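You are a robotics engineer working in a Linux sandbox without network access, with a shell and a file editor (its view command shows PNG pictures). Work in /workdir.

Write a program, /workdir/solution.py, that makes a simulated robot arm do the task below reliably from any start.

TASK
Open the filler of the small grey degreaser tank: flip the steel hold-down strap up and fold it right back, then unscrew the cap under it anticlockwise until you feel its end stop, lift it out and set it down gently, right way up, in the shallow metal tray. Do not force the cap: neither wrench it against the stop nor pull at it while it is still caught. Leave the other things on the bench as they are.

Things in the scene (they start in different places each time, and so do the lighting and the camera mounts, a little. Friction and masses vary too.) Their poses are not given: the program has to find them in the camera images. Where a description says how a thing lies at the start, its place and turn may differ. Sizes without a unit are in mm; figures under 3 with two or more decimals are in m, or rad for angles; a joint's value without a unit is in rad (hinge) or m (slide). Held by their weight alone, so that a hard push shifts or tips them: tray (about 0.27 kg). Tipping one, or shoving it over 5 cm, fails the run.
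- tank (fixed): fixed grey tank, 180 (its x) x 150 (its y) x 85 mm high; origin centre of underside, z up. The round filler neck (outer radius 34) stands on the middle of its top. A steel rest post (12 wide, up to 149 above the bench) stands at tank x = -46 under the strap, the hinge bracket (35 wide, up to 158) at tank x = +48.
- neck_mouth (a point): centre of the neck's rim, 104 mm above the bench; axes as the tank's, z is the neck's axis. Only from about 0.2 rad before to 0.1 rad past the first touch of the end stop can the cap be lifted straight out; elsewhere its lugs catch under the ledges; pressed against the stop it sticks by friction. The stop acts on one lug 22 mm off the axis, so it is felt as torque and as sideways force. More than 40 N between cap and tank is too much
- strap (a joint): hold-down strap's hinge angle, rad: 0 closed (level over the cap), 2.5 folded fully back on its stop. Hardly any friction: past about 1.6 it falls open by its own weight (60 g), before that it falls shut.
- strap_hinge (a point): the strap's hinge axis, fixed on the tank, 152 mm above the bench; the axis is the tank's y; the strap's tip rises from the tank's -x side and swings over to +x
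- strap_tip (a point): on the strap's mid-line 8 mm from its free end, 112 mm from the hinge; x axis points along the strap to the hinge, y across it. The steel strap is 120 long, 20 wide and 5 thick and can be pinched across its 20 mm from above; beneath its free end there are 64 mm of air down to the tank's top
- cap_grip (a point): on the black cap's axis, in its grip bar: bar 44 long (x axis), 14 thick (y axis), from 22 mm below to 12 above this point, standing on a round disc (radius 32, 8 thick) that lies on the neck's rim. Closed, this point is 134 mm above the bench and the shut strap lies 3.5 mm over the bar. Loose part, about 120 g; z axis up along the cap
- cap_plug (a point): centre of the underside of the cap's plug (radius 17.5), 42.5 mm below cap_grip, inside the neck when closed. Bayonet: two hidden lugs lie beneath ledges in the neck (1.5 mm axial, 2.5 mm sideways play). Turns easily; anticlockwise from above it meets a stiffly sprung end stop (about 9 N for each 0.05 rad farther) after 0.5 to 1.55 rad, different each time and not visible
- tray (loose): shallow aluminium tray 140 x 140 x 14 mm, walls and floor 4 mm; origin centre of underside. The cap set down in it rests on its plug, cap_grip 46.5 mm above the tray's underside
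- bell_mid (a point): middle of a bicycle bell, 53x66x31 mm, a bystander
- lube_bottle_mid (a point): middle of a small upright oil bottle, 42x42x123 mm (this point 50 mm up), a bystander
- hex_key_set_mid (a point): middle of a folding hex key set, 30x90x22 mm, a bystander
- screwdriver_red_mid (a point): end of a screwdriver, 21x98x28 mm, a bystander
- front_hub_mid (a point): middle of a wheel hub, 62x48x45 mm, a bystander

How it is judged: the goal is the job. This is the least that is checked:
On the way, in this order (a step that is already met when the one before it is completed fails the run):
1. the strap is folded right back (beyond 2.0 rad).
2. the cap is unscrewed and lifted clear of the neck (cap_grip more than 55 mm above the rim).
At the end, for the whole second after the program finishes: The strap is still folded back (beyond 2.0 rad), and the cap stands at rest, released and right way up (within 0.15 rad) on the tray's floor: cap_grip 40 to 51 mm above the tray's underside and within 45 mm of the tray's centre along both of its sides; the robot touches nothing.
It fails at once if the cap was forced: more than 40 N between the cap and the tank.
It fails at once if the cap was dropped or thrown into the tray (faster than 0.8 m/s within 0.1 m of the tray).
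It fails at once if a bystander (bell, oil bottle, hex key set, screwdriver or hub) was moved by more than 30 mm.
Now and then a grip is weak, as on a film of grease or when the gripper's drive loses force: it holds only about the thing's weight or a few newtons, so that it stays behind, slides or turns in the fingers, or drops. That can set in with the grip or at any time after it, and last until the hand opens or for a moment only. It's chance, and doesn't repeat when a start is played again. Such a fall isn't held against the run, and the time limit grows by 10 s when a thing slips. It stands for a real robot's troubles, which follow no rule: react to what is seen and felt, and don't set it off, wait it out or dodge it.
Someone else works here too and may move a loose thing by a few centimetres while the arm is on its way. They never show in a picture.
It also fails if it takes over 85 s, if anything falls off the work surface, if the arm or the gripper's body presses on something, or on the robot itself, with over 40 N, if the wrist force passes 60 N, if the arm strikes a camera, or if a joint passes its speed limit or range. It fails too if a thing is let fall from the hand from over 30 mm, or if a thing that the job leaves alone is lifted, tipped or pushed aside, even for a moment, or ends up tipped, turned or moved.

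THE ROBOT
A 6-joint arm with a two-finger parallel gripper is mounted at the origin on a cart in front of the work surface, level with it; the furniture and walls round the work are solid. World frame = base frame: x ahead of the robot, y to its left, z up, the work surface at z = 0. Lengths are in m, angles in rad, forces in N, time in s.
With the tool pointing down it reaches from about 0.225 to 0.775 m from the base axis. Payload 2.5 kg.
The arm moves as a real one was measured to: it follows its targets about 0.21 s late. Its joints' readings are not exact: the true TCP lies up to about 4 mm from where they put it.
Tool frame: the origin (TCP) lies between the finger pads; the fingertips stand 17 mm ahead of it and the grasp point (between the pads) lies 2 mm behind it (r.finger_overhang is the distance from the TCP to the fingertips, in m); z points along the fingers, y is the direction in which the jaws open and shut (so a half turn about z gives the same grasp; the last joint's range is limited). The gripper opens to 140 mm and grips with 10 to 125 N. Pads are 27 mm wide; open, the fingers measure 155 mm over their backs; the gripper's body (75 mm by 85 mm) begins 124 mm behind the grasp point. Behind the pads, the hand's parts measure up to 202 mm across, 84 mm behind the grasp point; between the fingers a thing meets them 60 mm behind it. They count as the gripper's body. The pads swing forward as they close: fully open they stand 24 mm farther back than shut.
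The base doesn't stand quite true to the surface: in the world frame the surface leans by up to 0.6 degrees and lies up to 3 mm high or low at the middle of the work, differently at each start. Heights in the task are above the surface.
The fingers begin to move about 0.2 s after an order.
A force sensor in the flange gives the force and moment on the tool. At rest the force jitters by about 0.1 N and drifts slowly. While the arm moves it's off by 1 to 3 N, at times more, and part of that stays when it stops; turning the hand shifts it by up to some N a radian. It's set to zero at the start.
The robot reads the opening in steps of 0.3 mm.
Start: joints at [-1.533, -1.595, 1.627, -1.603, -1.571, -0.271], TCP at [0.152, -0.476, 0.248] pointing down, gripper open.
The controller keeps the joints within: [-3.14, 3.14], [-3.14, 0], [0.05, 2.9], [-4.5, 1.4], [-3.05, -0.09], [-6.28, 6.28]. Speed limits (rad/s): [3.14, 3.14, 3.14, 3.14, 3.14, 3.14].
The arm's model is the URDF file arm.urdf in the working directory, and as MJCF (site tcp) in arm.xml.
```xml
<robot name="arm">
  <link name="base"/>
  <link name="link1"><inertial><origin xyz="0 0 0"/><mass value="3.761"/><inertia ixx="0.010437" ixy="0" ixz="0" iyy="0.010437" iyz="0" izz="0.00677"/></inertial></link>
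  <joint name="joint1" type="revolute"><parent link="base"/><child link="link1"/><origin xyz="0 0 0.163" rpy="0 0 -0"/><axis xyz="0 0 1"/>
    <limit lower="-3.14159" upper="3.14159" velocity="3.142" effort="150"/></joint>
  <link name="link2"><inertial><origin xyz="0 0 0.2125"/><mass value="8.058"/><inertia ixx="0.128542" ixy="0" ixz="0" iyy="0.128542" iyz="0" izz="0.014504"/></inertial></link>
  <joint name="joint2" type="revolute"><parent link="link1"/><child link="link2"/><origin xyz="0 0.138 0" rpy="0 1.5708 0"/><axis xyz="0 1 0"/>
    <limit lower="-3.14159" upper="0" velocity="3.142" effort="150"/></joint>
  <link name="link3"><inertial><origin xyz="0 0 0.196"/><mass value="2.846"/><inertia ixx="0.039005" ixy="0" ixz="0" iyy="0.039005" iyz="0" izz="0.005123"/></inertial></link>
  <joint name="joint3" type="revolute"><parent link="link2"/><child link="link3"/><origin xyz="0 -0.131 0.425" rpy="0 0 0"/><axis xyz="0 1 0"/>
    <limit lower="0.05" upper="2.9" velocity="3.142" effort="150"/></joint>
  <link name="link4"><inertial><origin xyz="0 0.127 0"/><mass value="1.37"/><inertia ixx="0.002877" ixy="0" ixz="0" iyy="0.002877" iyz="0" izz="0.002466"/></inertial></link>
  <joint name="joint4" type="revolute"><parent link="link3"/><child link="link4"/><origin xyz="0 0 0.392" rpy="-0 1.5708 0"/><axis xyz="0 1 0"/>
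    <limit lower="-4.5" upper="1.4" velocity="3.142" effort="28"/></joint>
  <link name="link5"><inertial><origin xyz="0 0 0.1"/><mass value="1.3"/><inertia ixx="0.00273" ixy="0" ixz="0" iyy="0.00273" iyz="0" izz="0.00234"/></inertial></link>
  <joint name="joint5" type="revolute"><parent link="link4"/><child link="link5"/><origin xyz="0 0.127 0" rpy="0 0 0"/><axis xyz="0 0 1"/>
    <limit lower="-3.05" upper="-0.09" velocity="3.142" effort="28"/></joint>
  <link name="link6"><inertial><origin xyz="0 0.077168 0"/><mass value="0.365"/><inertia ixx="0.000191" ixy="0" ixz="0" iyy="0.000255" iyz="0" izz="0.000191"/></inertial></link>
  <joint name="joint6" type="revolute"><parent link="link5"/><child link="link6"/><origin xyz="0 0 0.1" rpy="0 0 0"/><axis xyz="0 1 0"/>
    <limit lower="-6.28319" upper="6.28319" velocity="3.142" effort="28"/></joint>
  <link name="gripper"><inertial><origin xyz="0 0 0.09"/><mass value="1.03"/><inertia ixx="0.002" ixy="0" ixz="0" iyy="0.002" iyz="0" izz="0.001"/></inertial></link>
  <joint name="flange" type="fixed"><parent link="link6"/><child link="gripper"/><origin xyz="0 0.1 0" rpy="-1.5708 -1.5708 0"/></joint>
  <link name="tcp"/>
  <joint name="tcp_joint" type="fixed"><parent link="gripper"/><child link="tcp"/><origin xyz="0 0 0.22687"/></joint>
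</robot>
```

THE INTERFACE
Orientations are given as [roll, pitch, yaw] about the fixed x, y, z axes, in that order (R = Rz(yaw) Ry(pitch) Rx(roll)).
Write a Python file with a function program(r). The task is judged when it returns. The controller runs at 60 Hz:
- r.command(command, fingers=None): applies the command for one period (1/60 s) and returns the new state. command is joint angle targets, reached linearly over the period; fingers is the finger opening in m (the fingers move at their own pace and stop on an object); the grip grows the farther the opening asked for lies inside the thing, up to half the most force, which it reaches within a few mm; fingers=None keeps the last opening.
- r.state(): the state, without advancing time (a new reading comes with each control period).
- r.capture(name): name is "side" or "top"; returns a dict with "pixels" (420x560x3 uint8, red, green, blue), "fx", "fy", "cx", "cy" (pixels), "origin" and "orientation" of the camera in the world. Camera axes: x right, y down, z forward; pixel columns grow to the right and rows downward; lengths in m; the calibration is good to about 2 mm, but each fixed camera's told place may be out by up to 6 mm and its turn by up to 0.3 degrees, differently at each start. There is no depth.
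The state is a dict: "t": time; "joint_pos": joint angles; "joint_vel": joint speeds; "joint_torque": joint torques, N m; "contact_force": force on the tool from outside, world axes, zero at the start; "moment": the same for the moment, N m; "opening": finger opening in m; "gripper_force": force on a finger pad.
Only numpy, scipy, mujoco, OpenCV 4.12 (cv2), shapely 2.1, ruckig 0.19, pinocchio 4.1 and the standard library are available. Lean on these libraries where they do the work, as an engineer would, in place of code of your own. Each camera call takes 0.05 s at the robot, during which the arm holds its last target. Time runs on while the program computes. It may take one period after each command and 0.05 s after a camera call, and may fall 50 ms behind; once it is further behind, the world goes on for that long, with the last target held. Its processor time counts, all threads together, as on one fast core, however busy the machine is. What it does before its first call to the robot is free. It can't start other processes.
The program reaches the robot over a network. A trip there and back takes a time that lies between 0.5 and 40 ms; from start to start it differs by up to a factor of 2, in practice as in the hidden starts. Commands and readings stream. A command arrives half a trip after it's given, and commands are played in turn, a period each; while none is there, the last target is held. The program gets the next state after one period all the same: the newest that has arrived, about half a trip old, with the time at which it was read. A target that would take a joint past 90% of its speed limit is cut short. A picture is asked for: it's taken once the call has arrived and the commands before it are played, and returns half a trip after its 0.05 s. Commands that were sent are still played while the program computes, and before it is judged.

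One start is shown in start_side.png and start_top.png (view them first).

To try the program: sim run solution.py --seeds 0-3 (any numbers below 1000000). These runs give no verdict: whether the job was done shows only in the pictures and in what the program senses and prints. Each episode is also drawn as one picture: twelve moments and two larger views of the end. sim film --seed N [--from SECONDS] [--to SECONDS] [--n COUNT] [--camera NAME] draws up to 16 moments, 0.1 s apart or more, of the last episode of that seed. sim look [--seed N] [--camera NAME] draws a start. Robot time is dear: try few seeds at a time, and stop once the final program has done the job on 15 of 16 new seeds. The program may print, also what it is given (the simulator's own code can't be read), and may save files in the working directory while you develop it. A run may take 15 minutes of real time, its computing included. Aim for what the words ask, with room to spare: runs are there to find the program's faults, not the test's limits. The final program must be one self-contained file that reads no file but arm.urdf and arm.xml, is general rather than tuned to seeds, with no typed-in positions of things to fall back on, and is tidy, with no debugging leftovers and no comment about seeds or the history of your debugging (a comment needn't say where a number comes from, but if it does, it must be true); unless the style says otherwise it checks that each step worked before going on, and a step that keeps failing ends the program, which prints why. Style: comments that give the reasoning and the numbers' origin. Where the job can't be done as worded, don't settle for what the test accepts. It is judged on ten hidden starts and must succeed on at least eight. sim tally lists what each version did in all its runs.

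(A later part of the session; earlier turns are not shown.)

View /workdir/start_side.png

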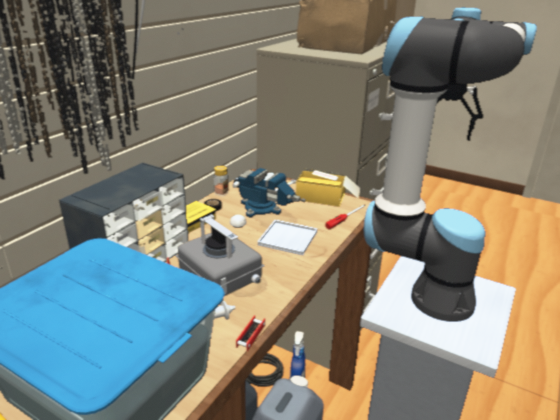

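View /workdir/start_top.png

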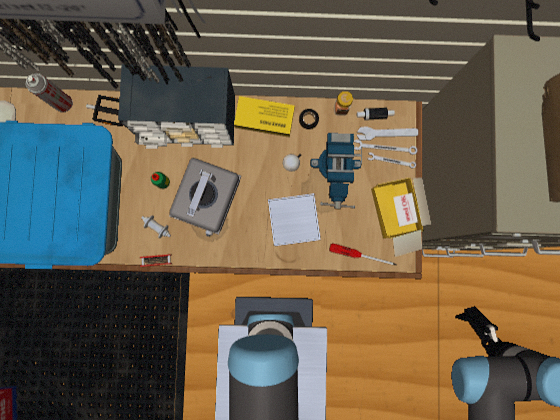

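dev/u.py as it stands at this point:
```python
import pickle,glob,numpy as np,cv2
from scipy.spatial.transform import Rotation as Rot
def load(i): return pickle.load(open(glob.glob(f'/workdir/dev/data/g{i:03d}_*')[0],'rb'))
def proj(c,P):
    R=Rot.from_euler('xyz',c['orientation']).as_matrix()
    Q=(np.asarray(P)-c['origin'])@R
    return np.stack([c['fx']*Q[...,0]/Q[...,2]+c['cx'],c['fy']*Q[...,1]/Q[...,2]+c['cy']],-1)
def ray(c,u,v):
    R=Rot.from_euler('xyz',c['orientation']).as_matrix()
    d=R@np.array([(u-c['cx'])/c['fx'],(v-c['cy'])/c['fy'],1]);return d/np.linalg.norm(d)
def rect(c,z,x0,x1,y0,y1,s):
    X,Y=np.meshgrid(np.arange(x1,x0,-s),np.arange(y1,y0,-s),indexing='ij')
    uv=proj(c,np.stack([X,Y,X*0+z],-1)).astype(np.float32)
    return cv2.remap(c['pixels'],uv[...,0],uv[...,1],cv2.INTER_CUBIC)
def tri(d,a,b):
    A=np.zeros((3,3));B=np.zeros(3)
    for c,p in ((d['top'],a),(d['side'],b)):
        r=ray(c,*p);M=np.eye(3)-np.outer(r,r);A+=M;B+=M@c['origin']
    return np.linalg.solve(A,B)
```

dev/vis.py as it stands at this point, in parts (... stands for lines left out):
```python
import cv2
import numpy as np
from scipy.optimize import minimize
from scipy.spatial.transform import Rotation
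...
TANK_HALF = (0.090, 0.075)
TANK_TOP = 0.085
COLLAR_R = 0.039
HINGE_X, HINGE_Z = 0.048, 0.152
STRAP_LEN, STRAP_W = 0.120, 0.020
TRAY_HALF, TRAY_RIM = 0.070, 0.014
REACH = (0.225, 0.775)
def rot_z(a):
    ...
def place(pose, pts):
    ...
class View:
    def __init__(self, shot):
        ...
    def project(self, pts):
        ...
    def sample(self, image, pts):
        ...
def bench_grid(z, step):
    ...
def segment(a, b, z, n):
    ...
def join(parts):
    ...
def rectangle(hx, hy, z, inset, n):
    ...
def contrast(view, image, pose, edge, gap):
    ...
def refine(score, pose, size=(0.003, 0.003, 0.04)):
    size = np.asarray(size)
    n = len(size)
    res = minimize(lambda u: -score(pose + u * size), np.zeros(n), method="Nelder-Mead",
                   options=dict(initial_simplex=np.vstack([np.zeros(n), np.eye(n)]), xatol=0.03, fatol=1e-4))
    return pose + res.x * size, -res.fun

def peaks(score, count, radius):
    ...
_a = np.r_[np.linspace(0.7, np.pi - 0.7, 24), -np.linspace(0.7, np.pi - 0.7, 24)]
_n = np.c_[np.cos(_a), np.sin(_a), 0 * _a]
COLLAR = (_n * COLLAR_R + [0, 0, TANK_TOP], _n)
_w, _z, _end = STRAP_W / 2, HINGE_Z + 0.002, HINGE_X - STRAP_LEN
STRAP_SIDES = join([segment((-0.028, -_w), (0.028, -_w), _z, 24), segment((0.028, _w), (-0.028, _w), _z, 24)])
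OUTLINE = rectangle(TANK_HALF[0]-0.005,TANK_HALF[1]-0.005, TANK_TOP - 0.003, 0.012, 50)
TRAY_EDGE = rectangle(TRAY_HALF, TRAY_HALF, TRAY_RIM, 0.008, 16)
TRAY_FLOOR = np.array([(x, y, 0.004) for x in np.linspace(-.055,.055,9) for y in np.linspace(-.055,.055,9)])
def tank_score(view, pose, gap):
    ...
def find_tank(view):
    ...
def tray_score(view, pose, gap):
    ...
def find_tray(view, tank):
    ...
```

```bash
cd /workdir; cat > solution.py <<'E'
"""Open the degreaser tank's filler and stand its cap in the tray.

The top camera finds the tank and the tray. Camera and arm errors add up to more
than a centimetre and the cap has only 2.5 mm of play, so two light touches on the
strap fix the tank's place in the arm's own frame. The strap is then led round its
hinge, and the cap is turned until the wrist feels the stop, eased back, lifted out
and lowered into the tray by touch. After each stage the arm draws back and looks;
a cap that has slipped is found in the pictures and taken again from where it lies.

Units are m, rad, N and s. Sizes come from the task sheet unless a comment says
otherwise. A flat pose is (x, y, yaw) of a thing that stands on the bench.
"""
from collections import namedtuple

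import cv2
import mujoco
import numpy as np
from scipy.optimize import minimize
from scipy.spatial.transform import Rotation

cv2.setNumThreads(1)

# Robot.
DT = 1 / 60
LAG = 0.35                  # the arm's 0.21 s and the network's delay, with some to spare
REACH = (0.225, 0.775)
PAD_WIDTH, FINGERTIP = 0.027, 0.017
UP = np.array([0.0, 0.0, 1.0])
DOWN = np.diag([1.0, -1.0, -1.0])   # hand pointing down, jaws along y

# Tank, in its own frame.
TANK_HALF_X, TANK_HALF_Y, TANK_TOP = 0.090, 0.075, 0.085
NECK_RADIUS, NECK_TOP = 0.034, 0.104
COLLAR_RADIUS = 0.039       # dark ring round the neck's foot, measured in the pictures
POST_X, POST_TOP = -0.046, 0.149
HINGE_X, HINGE_Z, BRACKET_TOP = 0.048, 0.152, 0.158
STRAP_LENGTH, STRAP_WIDTH, STRAP_OPEN = 0.120, 0.020, 2.5
STRAP_END = HINGE_X - STRAP_LENGTH
CAP_SEATED = 0.134

# Cap, in a frame at cap_grip.
BAR_HALF_X, BAR_HALF_Y, BAR_TOP = 0.022, 0.007, 0.012
DISC_RADIUS, DISC_TOP, DISC_BOTTOM = 0.032, -0.022, -0.030
PLUG_RADIUS, PLUG_BOTTOM = 0.0175, -0.0425
DISC_CENTRE = np.array([0.0, 0.0, (DISC_TOP + DISC_BOTTOM) / 2])

# Tray.
TRAY_HALF, TRAY_RIM, TRAY_WALL = 0.070, 0.014, 0.004

TRAVEL_Z = 0.21             # fingertips 35 mm above the hinge bracket
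UPRIGHT = 0.35              # tilt that still counts as upright: half that of a cap fallen on its disc

Pose = namedtuple("Pose", "p R")


class Failure(Exception):
    """The job cannot go on."""


class Retry(Exception):
    """This attempt went wrong; the hand may let go, and a fresh look may mend it."""


# ---------------------------------------------------------------- geometry

def turn(rotvec):
    return cv2.Rodrigues(np.asarray(rotvec, float))[0]


def rot_z(angle):
    c, s = np.cos(angle), np.sin(angle)
    return np.array([[c, -s, 0.0], [s, c, 0.0], [0.0, 0.0, 1.0]])


def unit(v):
    return v / np.linalg.norm(v)


def heading(v):
    return np.arctan2(v[1], v[0])


def tilt(R):
    return np.arccos(np.clip(R[2, 2], -1, 1))


def wrap(angle, period):
    return (angle + period / 2) % period - period / 2


def to_world(flat, points):
    return np.asarray(points) @ rot_z(flat[2]).T + [flat[0], flat[1], 0.0]


def to_local(flat, points):
    return (np.asarray(points) - [flat[0], flat[1], 0.0]) @ rot_z(flat[2])


def lattice(xs, ys, zs):
    return np.stack(np.meshgrid(xs, ys, zs, indexing="ij"), -1).reshape(-1, 3)


def circle(radius, z, angles):
    return np.c_[radius * np.cos(angles), radius * np.sin(angles), np.full(len(angles), z)]


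def cylinder(radius, z0, z1):
    angles = np.linspace(0, 2 * np.pi, 20, endpoint=False)
    return np.vstack([circle(radius, z0, angles), circle(radius, z1, angles)])


def edge(*sides, n):
    """Points along straight sides (start, end), each with the level normal on its right."""
    points = [np.linspace(a, b, n) for a, b in sides]
    normals = [np.tile(unit(np.cross(np.subtract(b, a), UP)), (n, 1)) for a, b in sides]
    return np.vstack(points), np.vstack(normals)


def rectangle(half_x, half_y, z, corner, n):
    a, b = half_x - corner, half_y - corner
    return edge(((-a, -half_y, z), (a, -half_y, z)), ((half_x, -b, z), (half_x, b, z)),
                ((a, half_y, z), (-a, half_y, z)), ((-half_x, b, z), (-half_x, -b, z)), n=n)


def strap_point(radius, angle, y=0.0):
    return np.array([HINGE_X - radius * np.cos(angle), y, HINGE_Z + radius * np.sin(angle)])


def strap_sides(r0, r1, angle, n):
    w = STRAP_WIDTH / 2 * np.sign(np.cos(angle))
    return edge((strap_point(r1, angle, -w), strap_point(r0, angle, -w)),
                (strap_point(r0, angle, w), strap_point(r1, angle, w)), n=n)


CAP_PARTS = [cylinder(PLUG_RADIUS, PLUG_BOTTOM, DISC_BOTTOM), cylinder(DISC_RADIUS, DISC_BOTTOM, DISC_TOP),
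             lattice([-BAR_HALF_X, BAR_HALF_X], [-BAR_HALF_Y, BAR_HALF_Y], [DISC_TOP, BAR_TOP])]
CAP_POINTS = np.vstack(CAP_PARTS)
TANK_BOX = lattice([-TANK_HALF_X, TANK_HALF_X], [-TANK_HALF_Y, TANK_HALF_Y], [0.0, TANK_TOP])


def ground(points, tank, tray, grow=0.0):
    """Height of the known things under the points, their outlines widened by grow."""
    height = np.zeros(len(points))
    in_tray = np.abs(to_local(tray, points)[:, :2]).max(1)
    height[in_tray < TRAY_HALF + grow] = TRAY_RIM
    height[in_tray < TRAY_HALF - TRAY_WALL - grow] = TRAY_WALL
    x, y, _ = to_local(tank, points).T
    radius = np.hypot(x, y)
    height[(abs(x) < TANK_HALF_X + grow) & (abs(y) < TANK_HALF_Y + grow)] = TANK_TOP
    height[(radius < NECK_RADIUS + grow) & (radius > (PLUG_RADIUS + NECK_RADIUS) / 2 - grow)] = NECK_TOP
    height[(abs(x - POST_X) < 0.006 + grow) & (abs(y) < 0.006 + grow)] = POST_TOP
    height[(abs(x - HINGE_X) < 0.006 + grow) & (abs(y) < 0.0175 + grow)] = BRACKET_TOP
    return height


def hand_points(opening):
    """The hand's outline in the tool frame: fingers, their links (202 mm across when open), body."""
    across = np.linspace(-1, 1, 5)
    finger, links = opening / 2 + 0.008, 0.101 - 0.27 * (0.14 - opening)
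    backs = np.arange(-FINGERTIP, 0.125, 0.008)
    widths = np.interp(backs, [0.045, 0.086], [finger, links])
    parts = [lattice(across * PAD_WIDTH / 2, [-w, 0.008 - w, w - 0.008, w], [-b]) for b, w in zip(backs, widths)]
    return np.vstack(parts + [lattice(across * 0.043, across * 0.043, np.arange(-0.126, -0.3, -0.02))])


# ---------------------------------------------------------------- vision

class View:
    """A picture and its camera. shift (m) and nudge (pixels) correct the told calibration."""

    def __init__(self, shot, shift=0.0, nudge=0.0):
        self.origin = np.asarray(shot["origin"], float) + shift
        self.R = Rotation.from_euler("xyz", shot["orientation"]).as_matrix()
        self.focal = np.array([shot["fx"], shot["fy"]])
        self.centre = np.array([shot["cx"], shot["cy"]]) + nudge
        rgb = cv2.GaussianBlur(shot["pixels"].astype(np.float32), (0, 0), 0.6)
        # On a log scale an edge has the same contrast in bright and in dim light.
        self.log = np.log(rgb + 10)
        self.grey = cv2.transform(self.log, np.full((1, 3), 1 / 3))
        red, green, blue = cv2.split(self.log)
        # Bare metal is bright in every channel, wood and paint are not; the cap is dark in all.
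        self.pale = np.minimum(np.minimum(red, green), blue)
        self.value = np.exp(np.maximum(np.maximum(red, green), blue))

    def project(self, points):
        q = (points - self.origin) @ self.R
        return q[..., :2] / q[..., 2:] * self.focal + self.centre

    def sample(self, image, points):
        uv = self.project(points).astype(np.float32)
        values = cv2.remap(image, uv.reshape(-1, uv.shape[-2], 2), None, cv2.INTER_LINEAR,
                           borderMode=cv2.BORDER_REPLICATE)
        return values.reshape(uv.shape[:-1] + image.shape[2:])

    def contrast(self, image, flat, outline, gap):
        """Inside minus outside at each point of an outline."""
        points, normals = outline
        inside, outside = self.sample(image, to_world(flat, [points - gap * normals, points + gap * normals]))
        return inside - outside

    def unhidden(self, tank):
        """1 where the tank does not cover the bench behind it, else 0."""
        mask = np.ones_like(self.grey)
        hull = cv2.convexHull(self.project(to_world(tank, TANK_BOX)).round().astype(np.int32))
        return cv2.fillConvexPoly(mask, hull, 0)


def refine(score, start, steps, evaluations=300):
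    """Climb from start to the nearest maximum of score. Returns the place and its score."""
    n = len(steps)
    best = minimize(lambda u: -score(start + u * steps), np.zeros(n), method="Nelder-Mead",
                    options=dict(initial_simplex=np.vstack([np.zeros(n), np.eye(n)]),
                                 xatol=0.03, fatol=1e-4, maxfev=evaluations))
    return start + best.x * steps, -best.fun


def best_of(fits):
    return max(fits, key=lambda fit: fit[1])


def plan_grid(z, step):
    """A level grid of points over all that the arm can reach ahead of it."""
    xs, ys = np.arange(0, REACH[1], step), np.arange(-REACH[1], REACH[1], step)
    return lattice(xs, ys, [z]).reshape(len(xs), len(ys), 3)


def peaks(score, grid, count, apart):
    """Indices of the highest points of a score map that lie within reach."""
    radius = np.hypot(grid[..., 0], grid[..., 1])
    score = np.where((radius > REACH[0]) & (radius < REACH[1]), score, -np.inf)
    for _ in range(count):
        index = np.unravel_index(np.argmax(score), score.shape)
        yield index
        score[np.linalg.norm(grid - grid[index], axis=-1) < apart] = -np.inf


FLAT_STEPS = np.array([0.004, 0.004, 0.05])
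_ARC = np.linspace(0.7, np.pi - 0.7, 24)        # the parts of the collar that the strap leaves in view
COLLAR = circle(COLLAR_RADIUS, TANK_TOP, np.r_[_ARC, -_ARC]), circle(1.0, 0.0, np.r_[_ARC, -_ARC])
STRAP_OVER_CAP = strap_sides(0.020, 0.076, 0.0, 24)
STRAP_FREE_END = strap_sides(0.106, 0.118, 0.0, 5)
STRAP_FOLDED = strap_sides(0.040, 0.115, STRAP_OPEN, 24)
# The tank's top darkens where it rounds off, about 5 mm inside its outline.
TANK_EDGE = rectangle(TANK_HALF_X - 0.005, TANK_HALF_Y - 0.005, TANK_TOP - 0.003, 0.012, 50)
TRAY_FLOOR = lattice(np.linspace(-0.055, 0.055, 9), np.linspace(-0.055, 0.055, 9), [TRAY_WALL])


def find_tank(top):
    """The tank's flat pose: a dark collar, the bright strap across it and the top's outline."""
    def score(flat, gap):
        # tanh keeps a few strong edges from outvoting the rest.
        collar, strap, outline = (top.contrast(top.grey, flat, e, gap) for e in (COLLAR, STRAP_OVER_CAP, TANK_EDGE))
        return np.tanh(-collar / 0.8).mean() + np.tanh(strap / 1.2).mean() + 2 * np.tanh(outline / 0.5).mean()

    step = 0.004
    grid = plan_grid(NECK_TOP, step)
    wider_than_strap = cv2.getStructuringElement(cv2.MORPH_ELLIPSE, (9, 9))
    plan = cv2.morphologyEx(top.sample(top.grey, grid), cv2.MORPH_OPEN, wider_than_strap)
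    radius = np.hypot(*np.mgrid[-15:16, -15:16]) * step
    disc, ring = radius < COLLAR_RADIUS - step, (radius > COLLAR_RADIUS + step) & (radius < 0.06)
    dark_disc = cv2.filter2D(plan, -1, ring / ring.sum() - disc / disc.sum())
    fits = []
    for index in peaks(dark_disc, grid, 10, 0.04):
        starts = [np.r_[grid[index][:2], yaw] for yaw in np.arange(-np.pi / 2, np.pi / 2, 0.15)]
        fits.append(refine(lambda f: score(f, 0.005), max(starts, key=lambda f: score(f, 0.006)), FLAT_STEPS))
    flat, quality = best_of(fits)
    if quality < 1.25:      # the tank scores above 1.6 in pictures of this bench, other things below 1.2
        return None
    flat, _ = refine(lambda f: score(f, 0.0025), flat, FLAT_STEPS)
    # Those edges look the same after a half turn, but the strap sticks out on one side only.
    return max((flat, flat + [0, 0, np.pi]),
               key=lambda f: np.linalg.norm(top.contrast(top.log, f, STRAP_FREE_END, 0.003), axis=1).mean())


def strap_is_back(top, first_top, tank):
    """The strap has gone from over the neck, and its edges have appeared where it lies folded."""
    def over_cap(view):
        return view.contrast(view.grey, tank, STRAP_OVER_CAP, 0.004).mean()

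    now, before = (view.contrast(view.log, tank, STRAP_FOLDED, 0.005) for view in (top, first_top))
    return over_cap(top) < 0.5 * over_cap(first_top) and np.linalg.norm(now - before, axis=1).mean() > 0.12


def tray_edges(view, tank, flat):
    """A function (flat pose, gap) that scores the outline of a pale tray lying near flat."""
    points, normals = rectangle(TRAY_HALF, TRAY_HALF, TRAY_RIM, 0.008, 20)
    # A wall that faces the camera is outlined at its foot, the others at their rim.
    points[((to_local(flat, view.origin) - points) * normals).sum(1) > 0, 2] = 0.0
    unhidden = view.unhidden(tank)

    def score(pose, gap):
        weight = view.sample(unhidden, to_world(pose, points + gap * normals))
        return (weight * np.tanh(view.contrast(view.pale, pose, (points, normals), gap) / 0.4)).mean()
    return score


def find_tray(top, tank):
    """The tray's flat pose: a pale square with a plain floor."""
    step = 0.005
    grid = plan_grid(TRAY_RIM, step)
    plan = top.sample(top.pale, grid)
    offsets = np.stack([*np.mgrid[-24:25, -24:25] * step, np.zeros((49, 49))], -1)
    yaws = np.linspace(-np.pi / 4, np.pi / 4, 9, endpoint=False)
    maps = []
    for yaw in yaws:
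        size = np.abs(offsets @ rot_z(yaw)).max(-1)
        square, border = size < TRAY_HALF, (size > TRAY_HALF) & (size < TRAY_HALF + 0.015)
        maps.append(cv2.filter2D(plan, -1, square / square.sum() - border / border.sum()))
    fits = []
    for index in peaks(np.max(maps, 0), grid, 8, TRAY_HALF):
        start = np.r_[grid[index][:2], yaws[np.argmax([m[index] for m in maps])]]
        edges = tray_edges(top, tank, start)
        flat, quality = refine(lambda f: edges(f, 0.005), start, FLAT_STEPS)
        floor = top.sample(top.log, to_world(flat, TRAY_FLOOR))
        plain = np.exp(-np.square((floor - np.median(floor, 0)) / 0.15).mean(1)).mean()
        fits.append((flat, quality * plain))
    flat, quality = best_of(fits)
    return flat if quality > 0.5 else None


def track_tray(view, tank, last):
    """The tray's pose within 7 cm of last and the outline's score, allowing for hidden parts."""
    edges = tray_edges(view, tank, last)
    span = np.arange(-0.07, 0.071, 0.007)
    starts = sorted(last + lattice(span, span, [0.0]), key=lambda f: -edges(f, 0.009))[:3]
    flat, _ = best_of(refine(lambda f: edges(f, 0.007), start, FLAT_STEPS) for start in starts)
    return refine(lambda f: edges(f, 0.005), flat, FLAT_STEPS)


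def side_nudge(side, tank, tray):
    """The pixel offset that makes the side camera agree with the top camera about the tray."""
    told, edges = side.centre, tray_edges(side, tank, tray)

    def score(nudge, gap):
        side.centre = told + nudge
        return edges(tray, gap)

    span = np.arange(-8.0, 9.0)     # the two cameras' errors come to 8 pixels at most
    start = max(lattice(span, span, [0.0])[:, :2], key=lambda n: score(n, 0.008))
    nudge, _ = refine(lambda n: score(n, 0.005), start, np.ones(2))
    side.centre = told
    return nudge


def clear_spot(top, tray_then, tray_now):
    """Where in the tray to put the cap, and the free radius above that spot.

    Tools can overhang the tray. Wherever the top camera saw bare floor, the air
    above was free; the spot leaves the centre only as far as that calls for.
    """
    step = 0.002
    span = np.arange(-0.14, 0.14, step)
    offsets = lattice(span, span, [0.0]).reshape(len(span), len(span), 3)
    floor = np.median(top.sample(top.log, to_world(tray_then, TRAY_FLOOR)), 0)
    bare = cv2.inRange(cv2.absdiff(top.log, (*map(float, floor), 0.0)), (0, 0, 0), (0.15, 0.15, 0.15))
    free = np.minimum(*(top.sample(bare, to_world(tray_now, offsets + z * UP)) for z in (TRAY_RIM, 0.08)))
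    room = cv2.distanceTransform((free > 127).astype(np.uint8), cv2.DIST_L2, 5) * step
    merit = np.minimum(room, DISC_RADIUS + 0.013) - 0.3 * np.linalg.norm(offsets, axis=-1)
    merit[np.abs(offsets).max(-1) > 0.029] = -np.inf       # keeps the disc inside the walls
    index = np.unravel_index(np.argmax(merit), merit.shape)
    return to_world(tray_now, offsets[index]), room[index]


def cap_evidence(view, reference, seated):
    """Per pixel, from -1 (surely not the cap) to 1 (surely the cap).

    In the reference picture the cap sits in the neck, which gives its shade.
    Places that were dark already say nothing in the cap's favour.
    """
    ring = circle(0.02, DISC_TOP, np.linspace(0, 2 * np.pi, 24))
    shade = np.median(reference.sample(reference.value, seated + ring))
    background = reference.value.copy()
    hull = cv2.convexHull(reference.project(seated + CAP_POINTS).round().astype(np.int32))
    cv2.fillConvexPoly(background, hull, 1.5 * float(shade))
    light = np.clip(background, 1.5 * shade, 2.8 * shade)
    cover = np.clip((light - view.value) / (light - shade), 0, 1)
    return np.minimum(2 * cover - 1, np.clip(2 * (background / shade - 1.2), 0, 1)).astype(np.float32)


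def silhouette_score(view, evidence, near):
    """A function that sums the evidence inside the outline of a cap posed close to near."""
    half, zoom, bits = 36, 3, 4
    middle = view.project(near)
    patch = cv2.getRectSubPix(evidence, (2 * half + 1,) * 2, tuple(middle))
    patch = cv2.resize(patch, None, fx=zoom, fy=zoom)
    ends = np.cumsum([len(part) for part in CAP_PARTS])[:-1]

    def score(points):
        uv = (view.project(points) - middle + half + 0.5) * zoom - 0.5
        mask = np.zeros(patch.shape, np.uint8)
        for part in np.split((uv * 2 ** bits).astype(np.int32), ends):
            cv2.fillConvexPoly(mask, cv2.convexHull(part), 1, cv2.LINE_8, bits)
        return cv2.mean(patch, mask)[0] * cv2.countNonZero(mask) / zoom ** 2
    return score


def resting_turns():
    """The ways the cap can lie on a level surface: on its plug, on plug and disc, on its side, on its bar."""
    for lean, spins in ((0.0, [0]), (0.71, [0, 1]), (1.86, [1]), (2.2, [0]), (np.pi, [0])):
        for spin in spins:
            for yaw in np.arange(0, 2 * np.pi if 0 < lean < np.pi else np.pi, np.pi / 4):
                yield rot_z(yaw) @ turn([lean, 0, 0]) @ rot_z(spin * np.pi / 2)


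def bar_heading(top, cap):
    """Direction of a roughly upright cap's bar, from its shaded edges and flanks."""
    xs = np.linspace(-0.018, 0.018, 12)
    flanks = lattice(xs, [-BAR_HALF_Y, BAR_HALF_Y], [BAR_TOP, -0.005])
    spins = np.arange(0, np.pi, 0.04)
    shades = [top.sample(top.grey, cap.p + flanks @ (cap.R @ rot_z(s)).T).mean() for s in spins]
    return spins[np.argmin(shades)]


def find_cap(views, references, tank, tray):
    """The cap's pose, from its silhouette in both cameras, or None."""
    top, side = views
    seated = to_world(tank, CAP_SEATED * UP)
    evidence = [cap_evidence(v, ref, seated) for v, ref in zip(views, references)]
    step = 0.004
    grid = plan_grid(0.0, step)
    on_tank = (np.abs(to_local(tank, grid)[..., :2]) < [TANK_HALF_X, TANK_HALF_Y]).all(-1)
    grid[..., 2] = np.where(on_tank, TANK_TOP, 0.0) - DISC_CENTRE[2]
    blobs = cv2.GaussianBlur(top.sample(evidence[0], grid), (0, 0), 0.015 / step)
    fits = []
    for index in peaks(blobs, grid, 2, 0.05):
        if blobs[index] < 0:
            continue
        near = grid[index]
        behind = not on_tank[index] and (near - seated) @ (seated - side.origin) > 0
        scores = [silhouette_score(top, evidence[0], near),
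                  silhouette_score(side, evidence[1] * (side.unhidden(tank) if behind else 1), near)]

        def score(centre, R):
            points = centre + (CAP_POINTS - DISC_CENTRE) @ R.T
            gap = abs((points[:, 2] - ground(points, tank, tray)).min())
            # A cap that floats or sinks by more than the cameras' 4 mm pays 3 pixels per mm.
            return sum(s(points) for s in scores) - 3000 * np.clip(gap - 0.004, 0, 0.015)

        rough = []
        for R in resting_turns():
            points = near * [1, 1, 0] + (CAP_POINTS - DISC_CENTRE) @ R.T
            support = np.median(ground(points, tank, tray))
            start = np.r_[near[:2], support - points[:, 2].min()]
            centre, quality = refine(lambda c: score(c, R), start, np.full(3, 0.006), 24)
            rough.append(((centre, R), quality))
        for (centre, R), _ in sorted(rough, key=lambda fit: -fit[1])[:4]:
            u, quality = refine(lambda u: score(u[:3], turn(u[3:]) @ R), np.r_[centre, 0, 0, 0],
                                np.r_[np.full(3, 0.003), np.full(3, 0.25)], 200)
            fitted = turn(u[3:]) @ R
            fits.append((Pose(u[:3] - fitted @ DISC_CENTRE, fitted), quality))
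    if not fits or best_of(fits)[1] < 100:      # the cap covers some 300 pixels in each picture
        return None
    cap, _ = best_of(fits)
    return Pose(cap.p, cap.R @ rot_z(bar_heading(top, cap))) if tilt(cap.R) < UPRIGHT else cap


# ---------------------------------------------------------------- arm

def ease(seconds):
    """Minimum-jerk progress from 0 to 1, one value per control period."""
    u = np.linspace(0, 1, round(seconds / DT) + 1)[1:]
    return u ** 3 * (10 - 15 * u + 6 * u * u)


class Arm:
    """Streams tool poses to the robot. p, R, q and fingers are the last targets."""

    def __init__(self, robot):
        self.robot = robot
        self.model = mujoco.MjModel.from_xml_path("arm.xml")
        self.data = mujoco.MjData(self.model)
        self.limits = self.model.jnt_range + [0.05, -0.05]
        self.states = [robot.state()]
        self.q = np.array(self.states[0]["joint_pos"])
        self.p, self.R = self.fk(self.q)
        self.fingers = self.states[0]["opening"]
        self.holding = None     # name of the thing in the hand

    def fk(self, q):
        self.data.qpos[:] = q
        mujoco.mj_kinematics(self.model, self.data)
        return Pose(self.data.site_xpos[0].copy(), self.data.site_xmat[0].reshape(3, 3).copy())

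    def ik(self, p, R, q):
        jacobian = np.zeros((6, 6))
        for _ in range(30):
            now = self.fk(q)
            error = np.r_[p - now.p, Rotation.from_matrix(R @ now.R.T).as_rotvec()]
            if np.abs(error).max() < 1e-5:
                if np.all((q > self.limits[:, 0]) & (q < self.limits[:, 1])):
                    return q
                break
            mujoco.mj_comPos(self.model, self.data)
            mujoco.mj_jacSite(self.model, self.data, jacobian[:3], jacobian[3:], 0)
            q = q + np.clip(np.linalg.solve(jacobian, error), -0.3, 0.3)
        raise Failure(f"the hand cannot reach {np.round(p, 3)}")

    def can_reach(self, p, R):
        """Reachable, with the elbow open enough to keep the wrist off the upper arm."""
        try:
            return self.ik(p, R, self.q)[2] < 2.55
        except Failure:
            return False

    def read(self, key, count=3):
        return np.mean([state[key] for state in self.states[-count:]], 0)

    def measured(self):
        return self.fk(self.states[-1]["joint_pos"])

    def step(self, p=None, R=None):
        self.p = self.p if p is None else p
        self.R = self.R if R is None else R
        self.q = self.ik(self.p, self.R, self.q)
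        self.states.append(self.robot.command(self.q, self.fingers))
        if self.holding and self.read("opening") < 0.005:
            name, self.holding = self.holding, None
            raise Retry(f"the {name} slipped out of the fingers")

    def wait(self, seconds):
        for _ in range(round(seconds / DT)):
            self.step()

    def move(self, p, R=None, speed=0.25):
        """A straight move at the given mean speed, slowed if a joint would pass 2 rad/s."""
        p0, R0 = self.p, self.R
        spin = Rotation.from_matrix((R0 if R is None else R) @ R0.T).as_rotvec()
        path = [self.q]
        for u in np.linspace(0.1, 1, 10):
            path.append(self.ik(p0 + u * (p - p0), turn(u * spin) @ R0, path[-1]))
        joint_travel = 10 * np.abs(np.diff(path, axis=0)).max()
        # Minimum jerk peaks at 1.875 times its mean speed.
        for u in ease(0.25 + max(np.linalg.norm(p - p0) / speed, 1.875 * joint_travel / 2.0)):
            self.step(p0 + u * (p - p0), turn(u * spin) @ R0)

    def rise(self, z=TRAVEL_Z, speed=0.2):
        if self.p[2] < z:
            self.move(np.r_[self.p[:2], z], speed=speed)

    def pointing_down(self, yaw):
        """The hand pointing down at yaw or its half turn, whichever is nearer now."""
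        now = heading(self.R[:, 0])
        return rot_z(now + wrap(yaw - now, np.pi)) @ DOWN

    def force_zero(self):
        """The force reading at rest. It shifts by several N as the hand turns, so it is taken afresh."""
        self.wait(LAG)
        return self.read("contact_force", 6)

    def creep(self, direction, distance, speed, zero, level=3.0):
        """Advance until something pushes back; returns where that was, or None.

        The arm runs on for about 0.1 s, so the peak force grows with the speed. Its
        target is ahead of it by then, and is pulled back to just before the contact.
        """
        start = self.p
        for s in np.arange(0, distance, speed * DT):
            self.step(start + s * direction)
            if (zero - self.read("contact_force", 2)) @ direction > level:
                contact = self.measured().p
                self.step(contact - 0.0005 * direction)
                return contact
        return None

    def grip(self, name):
        """Close gently until the pads touch, then squeeze (about 60 N)."""
        while self.fingers > 0:
            self.fingers = 0.0 if self.read("gripper_force", 1) > 5 else max(self.fingers - 0.05 * DT, 0.0)
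            self.step()
        self.wait(LAG)
        if self.read("opening") < 0.005:
            raise Retry(f"the fingers closed without meeting the {name}")
        self.holding = name

    def grip_is_weak(self):
        return self.read("gripper_force") < 30

    def release(self):
        """Open by 20 mm only: the posts, or the tray's walls, are close by."""
        self.holding = None
        self.fingers = max(self.read("opening") + 0.02, 0.032)
        self.wait(0.5)


# ---------------------------------------------------------------- the job

class Job:
    def __init__(self, robot):
        self.robot = robot
        self.arm = Arm(robot)
        self.shift, self.nudge = np.zeros(3), np.zeros(2)
        self.tank = self.tray = None
        self.first_top = None       # the top view with the strap shut
        self.references = None      # both views with the strap back and the cap in the neck
        self.tray_seen = None       # a top view of the empty tray, and its pose then
        self.lookout = None
        self.exit_angle = None      # the bar's angle from shut at which the cap comes out

    def run(self):
        self.survey()
        self.feel_for_tank()
        self.references = self.open_strap()
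        self.tray_seen = self.references[0], self.tray
        cap = Pose(to_world(self.tank, CAP_SEATED * UP), rot_z(self.tank[2]))
        for _ in range(5):
            try:
                self.put_in_tray(*(self.unscrew(cap) if self.in_neck(cap) else self.pick_up(cap)))
            except Retry as trouble:
                print(f"Trying again: {trouble}.")
            self.arm.release()
            views = self.look()
            if not strap_is_back(views[0], self.first_top, self.tank):
                raise Failure("the strap is no longer folded back")
            cap = find_cap(views, self.references, self.tank, self.tray)
            if cap is None:
                raise Failure("the cap is nowhere to be seen")
            if self.in_tray(cap):
                return
        raise Failure("the cap is still not upright in the tray after five attempts")

    def in_neck(self, cap):
        return np.linalg.norm(cap.p[:2] - self.tank[:2]) < 0.009 and tilt(cap.R) < UPRIGHT

    def in_tray(self, cap):
        """Upright, with the plug well inside the walls."""
        return tilt(cap.R) < UPRIGHT and np.abs(to_local(self.tray, cap.p + cap.R @ DISC_CENTRE)[:2]).max() < 0.037

    # Looking.

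    def view(self, name):
        return View(self.robot.capture(name), self.shift, self.nudge if name == "side" else 0.0)

    def survey(self):
        for _ in range(3):
            self.first_top, side = self.view("top"), self.view("side")
            self.tank = find_tank(self.first_top)
            self.tray = None if self.tank is None else find_tray(self.first_top, self.tank)
            if self.tray is not None:
                break
        else:
            raise Failure(f"the {'tank' if self.tank is None else 'tray'} was not found in the top picture")
        self.nudge = side_nudge(side, self.tank, self.tray)
        # Drawn in this close to its base, the arm hides the work from neither camera.
        self.lookout = np.r_[0.27 * unit(self.tank[:2] + self.tray[:2]), 0.25]

    def look(self):
        """Draw back, take both pictures and bring the tray's pose up to date."""
        arm = self.arm
        arm.rise()
        arm.move(arm.p, arm.pointing_down(heading(arm.R[:, 0])))
        arm.move(self.lookout, arm.pointing_down(self.tank[2]), speed=0.3)
        arm.wait(0.2)
        views = self.view("top"), self.view("side")
        self.tray, quality = track_tray(views[0], self.tank, self.tray)
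        if quality < 0.35:
            self.tray = find_tray(views[0], self.tank)
            if self.tray is None:
                raise Failure("the tray has gone from view")
        return views

    # The strap.

    def at_strap(self, x, y=0.0):
        """Tool position with the fingertips 13 mm below the shut strap's middle."""
        return to_world(self.tank, [x, y, HINGE_Z + 0.004])

    def touch_strap(self, axis, distance):
        """Move along one of the tank's axes until a finger meets the strap; returns the tool's coordinate."""
        direction = rot_z(self.tank[2])[:, axis]
        contact = self.arm.creep(direction, distance, 0.012, self.arm.force_zero())
        if contact is None:
            raise Failure("the strap was not felt where the camera saw it")
        self.arm.move(contact - 0.003 * direction)
        # The hand gives about 7 N/mm sideways, so it has bent 0.4 mm when the contact is noticed.
        return to_local(self.tank, contact)[axis] - 0.0004

    def feel_for_tank(self):
        """Touch the strap's side and its end, and shift all that was seen by the error found."""
        arm = self.arm
        slack = 0.018       # cameras and arm together can be this far out
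        arm.fingers = STRAP_WIDTH + 2 * slack
        astride = self.at_strap(STRAP_END + 0.014)
        arm.move(np.r_[astride[:2], TRAVEL_Z], arm.pointing_down(self.tank[2]), speed=0.3)
        arm.move(astride, speed=0.1)
        y = self.touch_strap(1, 2 * slack + 0.004) - arm.read("opening") / 2 + STRAP_WIDTH / 2
        touching_end = STRAP_END - PAD_WIDTH / 2
        arm.move(self.at_strap(touching_end - slack, y), speed=0.1)
        arm.fingers = 0.0
        arm.wait(0.25)
        x = self.touch_strap(0, 2 * slack + 0.004) - touching_end
        self.shift = rot_z(self.tank[2]) @ [x, y, 0.0]
        self.tank, self.tray = self.tank + self.shift, self.tray + self.shift
        self.first_top.origin += self.shift

    def flip_strap(self):
        """Pinch the strap lightly and lead it round its hinge; it pivots between the pads."""
        arm = self.arm
        radius = STRAP_LENGTH - 0.010
        pinch = self.at_strap(HINGE_X - radius)
        arm.release()
        if arm.p[2] > BRACKET_TOP + FINGERTIP:
            arm.move(np.r_[pinch[:2], TRAVEL_Z])
        arm.move(pinch, speed=0.1)
        arm.wait(0.1)
        arm.fingers = STRAP_WIDTH - 0.001       # about 12 N on each pad
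        arm.wait(0.6)
        # Let go 0.2 rad short of the stop: the strap settles by itself, and the hand never loads the stop.
        for angle in (STRAP_OPEN - 0.2) * ease(3.0):
            arm.step(pinch + rot_z(self.tank[2]) @ (strap_point(radius, angle) - strap_point(radius, 0.0)))
        arm.wait(0.2)
        arm.release()
        arm.rise(arm.p[2] + 0.03)

    def open_strap(self):
        for _ in range(3):
            self.flip_strap()
            views = self.look()
            if strap_is_back(views[0], self.first_top, self.tank):
                return views
            print("Trying again: the strap is not folded back.")
        raise Failure("the strap would not stay folded back")

    # The cap in the neck.

    def bar_angle(self, R):
        """Anticlockwise angle of a bar, or of the pads, from shut; the stop lies within 1.55 rad."""
        return wrap(heading(R[:, 0]) - self.tank[2] - 0.8, np.pi) + 0.8

    def turn_hand(self, angle):
        self.arm.move(self.arm.p, self.arm.pointing_down(self.tank[2] + angle))

    def grip_in_neck(self, seat):
        """Take hold of the bar and float the cap in its 1.5 mm of play. Returns the unloaded force."""
        arm = self.arm
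        arm.move(seat, speed=0.1)
        zero = arm.force_zero()
        arm.grip("cap")
        arm.move(seat + 0.0007 * UP)
        return zero

    def turn_to_stop(self, limit):
        """Turn anticlockwise up to limit; returns the angle at which the stop was felt, or None.

        0.1 N m is 4.5 N on the lug. At 0.3 rad/s the arm's lag adds only a few N more.
        """
        arm = self.arm
        start = arm.R
        for angle in np.arange(0, limit - self.bar_angle(start), 0.3 * DT):
            arm.step(R=rot_z(angle) @ start)
            moment = arm.read("moment") - np.median([s["moment"] for s in arm.states[-70:-20]], 0)
            # A sideways force acts 0.25 m below the sensor: 3 N m is 12 N.
            stopped = moment[2] < -0.1 or np.hypot(*moment[:2]) > 3.0
            pried = arm.read("opening") > 2 * BAR_HALF_Y + 0.002
            if stopped or pried or arm.grip_is_weak():
                arm.step(R=rot_z(-0.03) @ arm.measured().R)
                arm.step(R=arm.pointing_down(heading(arm.R[:, 0])))
                if not stopped:
                    raise Retry("the grip on the cap gave way while turning")
                return self.bar_angle(arm.measured().R)
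        return None

    def unscrew(self, cap):
        """Turn the cap to its exit and bring it out beside the tank. Returns what put_in_tray needs."""
        arm = self.arm
        # Fingertips 10 mm above the disc.
        seat = to_world(self.tank, (CAP_SEATED + DISC_TOP + FINGERTIP + 0.010) * UP)
        # Closing pads turn the bar into line with them, so they must not start beyond the stop.
        angle = np.clip(self.bar_angle(cap.R) - 0.1, 0.0, self.exit_angle)
        arm.fingers = 0.04
        arm.move(np.r_[seat[:2], TRAVEL_Z], arm.pointing_down(self.tank[2] + angle))
        zero = self.grip_in_neck(seat)
        # The stop is felt 0.03 to 0.1 rad past its first touch, and the cap is free from 0.2 rad
        # before that touch up to the touch itself.
        for back_off in (0.16, 0.11, 0.21):
            stop = self.turn_to_stop(1.8 if self.exit_angle is None else self.exit_angle + 0.3)
            if stop is not None:
                self.exit_angle = stop - back_off
            elif self.exit_angle is None:
                raise Retry("no end stop was felt")
            self.turn_hand(self.exit_angle)
            arm.wait(LAG)
            floating = arm.p
            if arm.creep(UP, 0.014, 0.010, zero, level=7.0) is None:
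                break
            print("Trying again: the cap is still caught.")
            arm.move(floating)
        else:
            self.exit_angle = None
            raise Retry("the cap stays caught at its stop")
        # High enough to clear the rim even if the bar has slid to the fingertips; then out
        # sideways, between post and bracket, so that the cap is never higher than it need be.
        arm.move(seat + 0.046 * UP, speed=0.08)
        way_out = np.sign(to_local(self.tank, self.tray * [1, 1, 0])[1]) * (NECK_RADIUS + DISC_RADIUS)
        arm.move(to_world(self.tank, [0.0, way_out, arm.p[2]]), speed=0.15)
        return Pose(np.array([0.0, 0.0, seat[2] - CAP_SEATED]), DOWN), 0.0

    # A cap that lies somewhere else.

    def grasps(self, cap):
        """Ways to take the cap, best first: (tool pose, opening, lean of the hand at the tray)."""
        lean_limit = 0.87       # keeps the hand's body off the bench when the cap is down
        fallen = tilt(cap.R)
        centre = cap.p + cap.R @ DISC_CENTRE
        by_bar = Pose(cap.p + 0.005 * UP, self.arm.pointing_down(heading(cap.R[:, 1]) - np.pi / 2))
        if fallen < UPRIGHT:
            yield by_bar, 0.05, 0.0
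            yield by_bar, 0.035, 0.0
        else:
            # Across the disc, with the jaws on the axis the cap has fallen about. Once turned to
            # within 0.8 rad of upright, it rights itself on being let go.
            level = rot_z(heading(cap.R[:, 2])) @ DOWN
            wanted = np.clip(fallen - 0.8 - lean_limit, 0.0, 0.55)
            for lean in (wanted, wanted / 2, 0.0):
                yield (Pose(centre, level @ turn([0, -lean, 0])), 0.09,
                       min(fallen - lean - 0.3, lean_limit))
            if fallen < 1.0:
                yield by_bar, 0.05, 0.0
        # Hemmed in: any straight grip will bring it to the tray, where there is room to right it.
        for yaw in np.arange(0, np.pi, np.pi / 12):
            yield Pose(centre + 0.005 * UP, self.arm.pointing_down(yaw)), 0.085, 0.0

    def fits(self, tool, opening):
        points = tool.p + hand_points(opening) @ tool.R.T
        clear = (points[:, 2] > ground(points, self.tank, self.tray, grow=0.003)).all()
        return clear and self.arm.can_reach(*tool)

    def pick_up(self, cap):
        """Lift a loose cap clear of everything. Returns what put_in_tray needs."""
        arm = self.arm
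        grasp = next((g for g in self.grasps(cap) if self.fits(*g[:2])), None)
        if grasp is None:
            raise Failure("the cap lies where the hand cannot take it")
        tool, arm.fingers, lean = grasp
        run_in = 0.05
        before = tool.p - run_in * tool.R[:, 2]
        arm.move(np.r_[before[:2], max(before[2], TRAVEL_Z + 0.03)], rot_z(heading(tool.R[:, 1]) + np.pi / 2) @ DOWN)
        arm.move(before, tool.R, speed=0.15)
        contact = arm.creep(tool.R[:, 2], run_in, 0.025, arm.force_zero(), level=4.0)
        if contact is not None:
            arm.move(contact - 0.003 * tool.R[:, 2])
            if np.linalg.norm(contact - tool.p) > 0.012:
                raise Retry("the hand met something on its way to the cap")
        zero = arm.force_zero()
        arm.grip("cap")
        start = arm.p
        if arm.creep(UP, 0.012, 0.015, zero, level=10.0) is not None:
            arm.move(start)
            raise Retry("the cap is caught on something")
        in_hand = Pose((cap.p - start) @ tool.R, tool.R.T @ cap.R)
        # Over post and bracket, unless it starts well away from them.
        near_posts = np.linalg.norm(cap.p[:2] - self.tank[:2]) < 0.11
        arm.rise(BRACKET_TOP + 0.07 if near_posts else 0.17, speed=0.15)
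        arm.move(arm.p, rot_z(heading(arm.R[:, 1]) + np.pi / 2) @ DOWN)
        return in_hand, lean

    # The tray.

    def put_in_tray(self, in_hand, lean):
        """Carry the cap (posed in_hand in the tool frame) over the tray and lower it until it touches."""
        arm = self.arm
        bearing = heading(self.tray[:2])
        if lean:
            # Lean the hand out over the bench's front edge, on the side away from the tank.
            away = np.sign(wrap(heading(self.tank[:2]) - bearing, 2 * np.pi))
            level = rot_z(bearing + away * 1.0) @ DOWN
        else:
            level = arm.pointing_down(0.0)      # the hand's wide way along the bench, clear of the tools behind
        R = level @ turn([0, lean, 0])
        cap_points = (in_hand.p + CAP_POINTS @ in_hand.R.T) @ R.T
        offset = R @ (in_hand.p + in_hand.R @ DISC_CENTRE) * [1, 1, 0]
        spot, _ = clear_spot(*self.tray_seen, self.tray)
        arm.move(spot - offset + arm.p[2] * UP, level, speed=0.17)
        arm.move(arm.p, R) if lean else arm.wait(0.2)

        # The tray may have been moved meanwhile, and only the side camera sees under the arm.
        tray, quality = track_tray(self.view("side"), self.tank, self.tray)
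        if quality > 0.25:
            self.tray = tray
        spot, room = clear_spot(*self.tray_seen, self.tray)
        down = spot - offset + (TRAY_WALL - cap_points[:, 2].min()) * UP
        arm.move(np.r_[down[:2], arm.p[2]], speed=0.1)

        # Go by feel from where a cap that has slid in the fingers could touch, or from above
        # the tools if room is short, and slowest over the 8 mm by which the floor's height is unsure.
        height = 0.028 if room > DISC_RADIUS + 0.004 else 0.07
        arm.move(down + height * UP, speed=0.13)
        zero = arm.force_zero()
        contact = arm.creep(-UP, height - 0.006, 0.018, zero)
        if contact is None:
            contact = arm.creep(-UP, 0.025, 0.006, zero, level=2.0)
        if contact is None:
            raise Retry("the tray's floor was not felt")
        if contact[2] > down[2] + 0.03:
            arm.rise(contact[2] + 0.01)
            raise Failure("something is in the way above the tray")
        arm.move(contact)


def program(r):
    try:
        Job(r).run()
        print("Done: the strap is folded back and the cap stands in the tray.")
    except Failure as why:
        print(f"Stopped: {why}.")
E
cat > dev/t2.py <<'E'
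import sys,time,glob,pickle; sys.path.insert(0,'/workdir')
from solution import *
import solution as S
from u import load
np.set_printoptions(precision=3,suppress=True,linewidth=200)
for i in range(22):
    d=load(i);t=time.process_time();v=View(d['top']);tank=find_tank(v);tray=find_tray(v,tank);s=View(d['side']);n=side_nudge(s,tank,tray)
    s=View(d['side'],0.,n);tr,q=track_tray(s,tank,tray+[.03,-.02,0]);sp,room=clear_spot(v,tray,tray)
    print(i,tank,tray,n,(tr-tray)*1e3,round(q,2),to_local(tray,sp)*1e3,round(room*1e3),round(time.process_time()-t,2))
for f in ('3437_14429','3616_14443','3622_14123','3486_14351','3499_14422','3672_14486','3402_14104','3404_14449'):
    sh=[s[2] for s in pickle.load(open(f'logs/{f}.pkl','rb'))[1]]
    v=View(sh[0]);tank=find_tank(v);tray=find_tray(v,tank);n=side_nudge(View(sh[1]),tank,tray)
    V=lambda i:View(sh[i],0.,n if i in(1,3,5,6,8,10) else 0.)
    fin,q=track_tray(V(9),tank,tray);hov,q2=track_tray(V(8),tank,tray)
    oc=lambda w:w.contrast(w.grey,tank,STRAP_OVER_CAP,.004).mean()
    fo=lambda w:np.linalg.norm(w.contrast(w.log,tank,STRAP_FOLDED,.005)-v.contrast(v.log,tank,STRAP_FOLDED,.005),axis=1).mean()
    print(f,(fin-tray)*1e3,round(q,2),(hov-fin)*1e3,round(q2,2),np.array([oc(v),oc(V(2)),oc(V(9)),fo(V(2)),fo(V(9))]))
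    for a,b,exp in((9,10,0),(2,3,tank[2])):
        t=time.process_time();c=find_cap((V(a),V(b)),(V(2),V(3)),tank,fin);t=time.process_time()-t
        print('    ',c and (to_local(tray if a==9 else tank,c.p)*1e3,round(tilt(c.R),2),round(wrap(heading(c.R[:,0])-exp,np.pi),2)),round(t,2))
E
cd dev; python t2.py
```

```text
0 [ 0.482  0.19  -0.391] [ 0.484 -0.072  0.221] [0.653 2.205] [-0.168  0.844 -0.076] 0.61 [0. 0. 0.] 56 0.45
1 [0.491 0.132 0.356] [ 0.416 -0.083 -0.1  ] [-0.222 -3.305] [  0.486 -12.839  -7.686] 0.35 [0. 0. 0.] 59 0.32
2 [ 0.457  0.174 -0.178] [ 0.462 -0.046 -0.057] [-1.797 -0.023] [ 0.009 -0.524 -5.361] 0.36 [0. 0. 0.] 54 0.33
3 [0.415 0.243 0.07 ] [ 0.473  0.005 -0.036] [-5.805  1.795] [ -0.445 -29.961  15.998] 0.52 [0. 0. 0.] 57 0.37
4 [ 0.521  0.162 -0.333] [ 0.51  -0.048 -0.031] [-3.227  1.443] [ -0.092   0.563 -28.684] 0.46 [0. 0. 0.] 54 0.56
5 [ 0.456  0.243 -0.342] [ 0.415 -0.07  -0.045] [ 0.323 -3.936] [ 0.325 -0.85  21.555] 0.46 [0. 0. 0.] 60 0.6
6 [ 0.473  0.133 -0.105] [ 0.434 -0.166 -0.27 ] [-0.416 -3.546] [  0.068  -1.492 -22.493] 0.4 [0. 0. 0.] 54 0.52
7 [ 0.532  0.119 -0.217] [ 0.398 -0.159 -0.145] [ 0.013 -1.299] [  0.619  -0.118 -14.479] 0.41 [0. 0. 0.] 52 0.52
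8 [0.483 0.176 0.229] [ 0.444 -0.065 -0.192] [ 0.061 -1.625] [ 0.392 -3.048 52.678] 0.42 [0. 0. 0.] 56 0.37
9 [0.5   0.206 0.216] [ 0.511 -0.016 -0.3  ] [-1.623  1.471] [ 0.047  0.01  -2.818] 0.28 [0. 0. 0.] 53 0.33
10 [ 0.444  0.159 -0.283] [ 0.476 -0.059  0.048] [-1.291  0.328] [-0.162 -0.205 10.587] 0.33 [0. 0. 0.] 56 0.32
11 [ 0.503  0.194 -0.384] [ 0.43  -0.073  0.099] [-6.615 -1.919] [ 0.105 -0.007 -1.222] 0.6 [0. 0. 0.] 57 0.33
12 [ 0.518  0.172 -0.26 ] [ 0.438 -0.012 -0.24 ] [-1.309 -2.726] [ 0.57  -1.436 10.765] 0.42 [0. 0. 0.] 56 0.34
13 [ 0.537  0.211 -0.198] [ 0.528  0.017 -0.255] [4.761 0.027] [ 2.975 -0.72   3.704] 0.35 [0. 0. 0.] 54 0.34
14 [ 0.442  0.163 -0.366] [ 0.468 -0.077  0.165] [0.011 1.776] [  2.165 -12.222  -7.475] 0.42 [0. 0. 0.] 55 0.33
15 [0.475 0.178 0.29 ] [ 0.432 -0.017  0.09 ] [-1.76  -1.475] [  1.517 -14.034  19.845] 0.39 [0. 0. 0.] 58 0.32
16 [ 0.539  0.064 -0.125] [ 0.43  -0.179 -0.197] [-3.791 -4.939] [-0.739 -1.194 -1.865] 0.43 [0. 0. 0.] 53 0.38
17 [ 0.476  0.085 -0.11 ] [ 0.407 -0.13  -0.244] [-0.871 -3.094] [ 0.431 -0.639 23.972] 0.41 [0. 0. 0.] 54 0.46
18 [ 0.512  0.119 -0.334] [ 0.459 -0.186  0.257] [ 0.622 -2.641] [ 0.21  -0.459 -6.885] 0.68 [-8. -4.  0.] 45 0.48
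19 [0.469 0.193 0.281] [ 0.507 -0.013 -0.248] [-0.272 -1.182] [-1.041 -0.091 12.986] 0.26 [0. 0. 0.] 52 0.47
20 [0.461 0.179 0.02 ] [ 0.459 -0.168 -0.125] [-1.187 -4.046] [ 0.188 -0.486 17.134] 0.46 [-10.   0.   0.] 46 0.45
21 [ 0.491  0.096 -0.332] [ 0.468 -0.194  0.29 ] [ 3.26 -1.93] [ 0.132 -0.788 14.193] 0.67 [-8.  4.  0.] 45 0.33
3437_14429 [ 0.338 -0.065  0.528] 0.82 [-0.619 -0.28   2.86 ] 0.37 [ 0.832 -0.165 -0.142  0.459  0.465]
     (array([-14.808,  -3.912,  45.446]), np.float64(0.26), np.float64(0.62)) 0.98
     (array([ 10.378,  -2.182, 133.943]), np.float64(0.67), np.float64(-0.77)) 0.98
3616_14443 [-0.138  0.085 -1.812] 0.83 [  0.546  -1.298 -23.396] 0.4 [ 0.767 -0.151 -0.146  0.378  0.379]
     (array([-11.715,  -2.467,  43.679]), np.float64(0.1), np.float64(-0.0)) 0.66
     (array([  9.473,  -2.4  , 128.505]), np.float64(0.6), np.float64(-0.59)) 0.6
3622_14123 [-0.303  0.036 -2.986] 0.88 [  0.55   -0.28  -19.333] 0.41 [ 0.789 -0.258 -0.209  0.536  0.537]
     (array([-7.979, -1.258, 43.695]), np.float64(0.29), np.float64(-0.09)) 0.69
     (array([  7.364,   4.481, 132.326]), np.float64(0.23), np.float64(0.4)) 0.91
3486_14351 [ 9.285 13.737  0.806] 0.92 [ 0.892 -3.67  31.85 ] 0.43 [ 0.942 -0.342 -0.157  0.553  0.554]
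     (array([-13.547,  -7.005,  44.21 ]), np.float64(0.11), np.float64(-0.18)) 0.78
     (array([ -0.573,   2.297, 126.941]), np.float64(0.0), np.float64(-0.02)) 0.61
3499_14422 [-19.006 -10.563   0.586] 0.86 [-0.891 -0.241 11.781] 0.32 [ 0.909 -0.31  -0.118  0.507  0.505]
     (array([-12.127,   0.427,  42.032]), np.float64(0.01), np.float64(0.02)) 0.67
     (array([ -2.895,   0.685, 122.506]), np.float64(0.0), np.float64(0.09)) 0.58
3672_14486 [-0.034  0.116 -1.128] 0.92 [-0.19  -0.618 12.134] 0.35 [ 0.915 -0.103 -0.117  0.422  0.427]
     (array([-16.456,   3.858,  43.336]), np.float64(0.04), np.float64(-0.03)) 0.65
     (array([  0.661,   2.221, 129.715]), np.float64(0.0), np.float64(0.06)) 0.66
3402_14104 [ 0.102 -2.072 12.446] 0.9 [ -0.188   2.205 -14.701] 0.6 [ 1.385 -0.139 -0.124  0.351  0.351]
     (array([-23.885,   0.393,  43.659]), np.float64(0.03), np.float64(-0.02)) 0.57
     (array([  1.201,  -0.604, 130.118]), np.float64(0.04), np.float64(-0.11)) 0.58
3404_14449 [-0.043  0.084  2.499] 0.92 [ 0.606 -1.197  6.769] 0.42 [ 1.038 -0.206 -0.205  0.398  0.394]
     (array([-13.764,  -1.136,  42.936]), np.float64(0.2), np.float64(0.42)) 0.68
     (array([  4.148,   0.583, 129.797]), np.float64(0.15), np.float64(-0.02)) 0.59
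```

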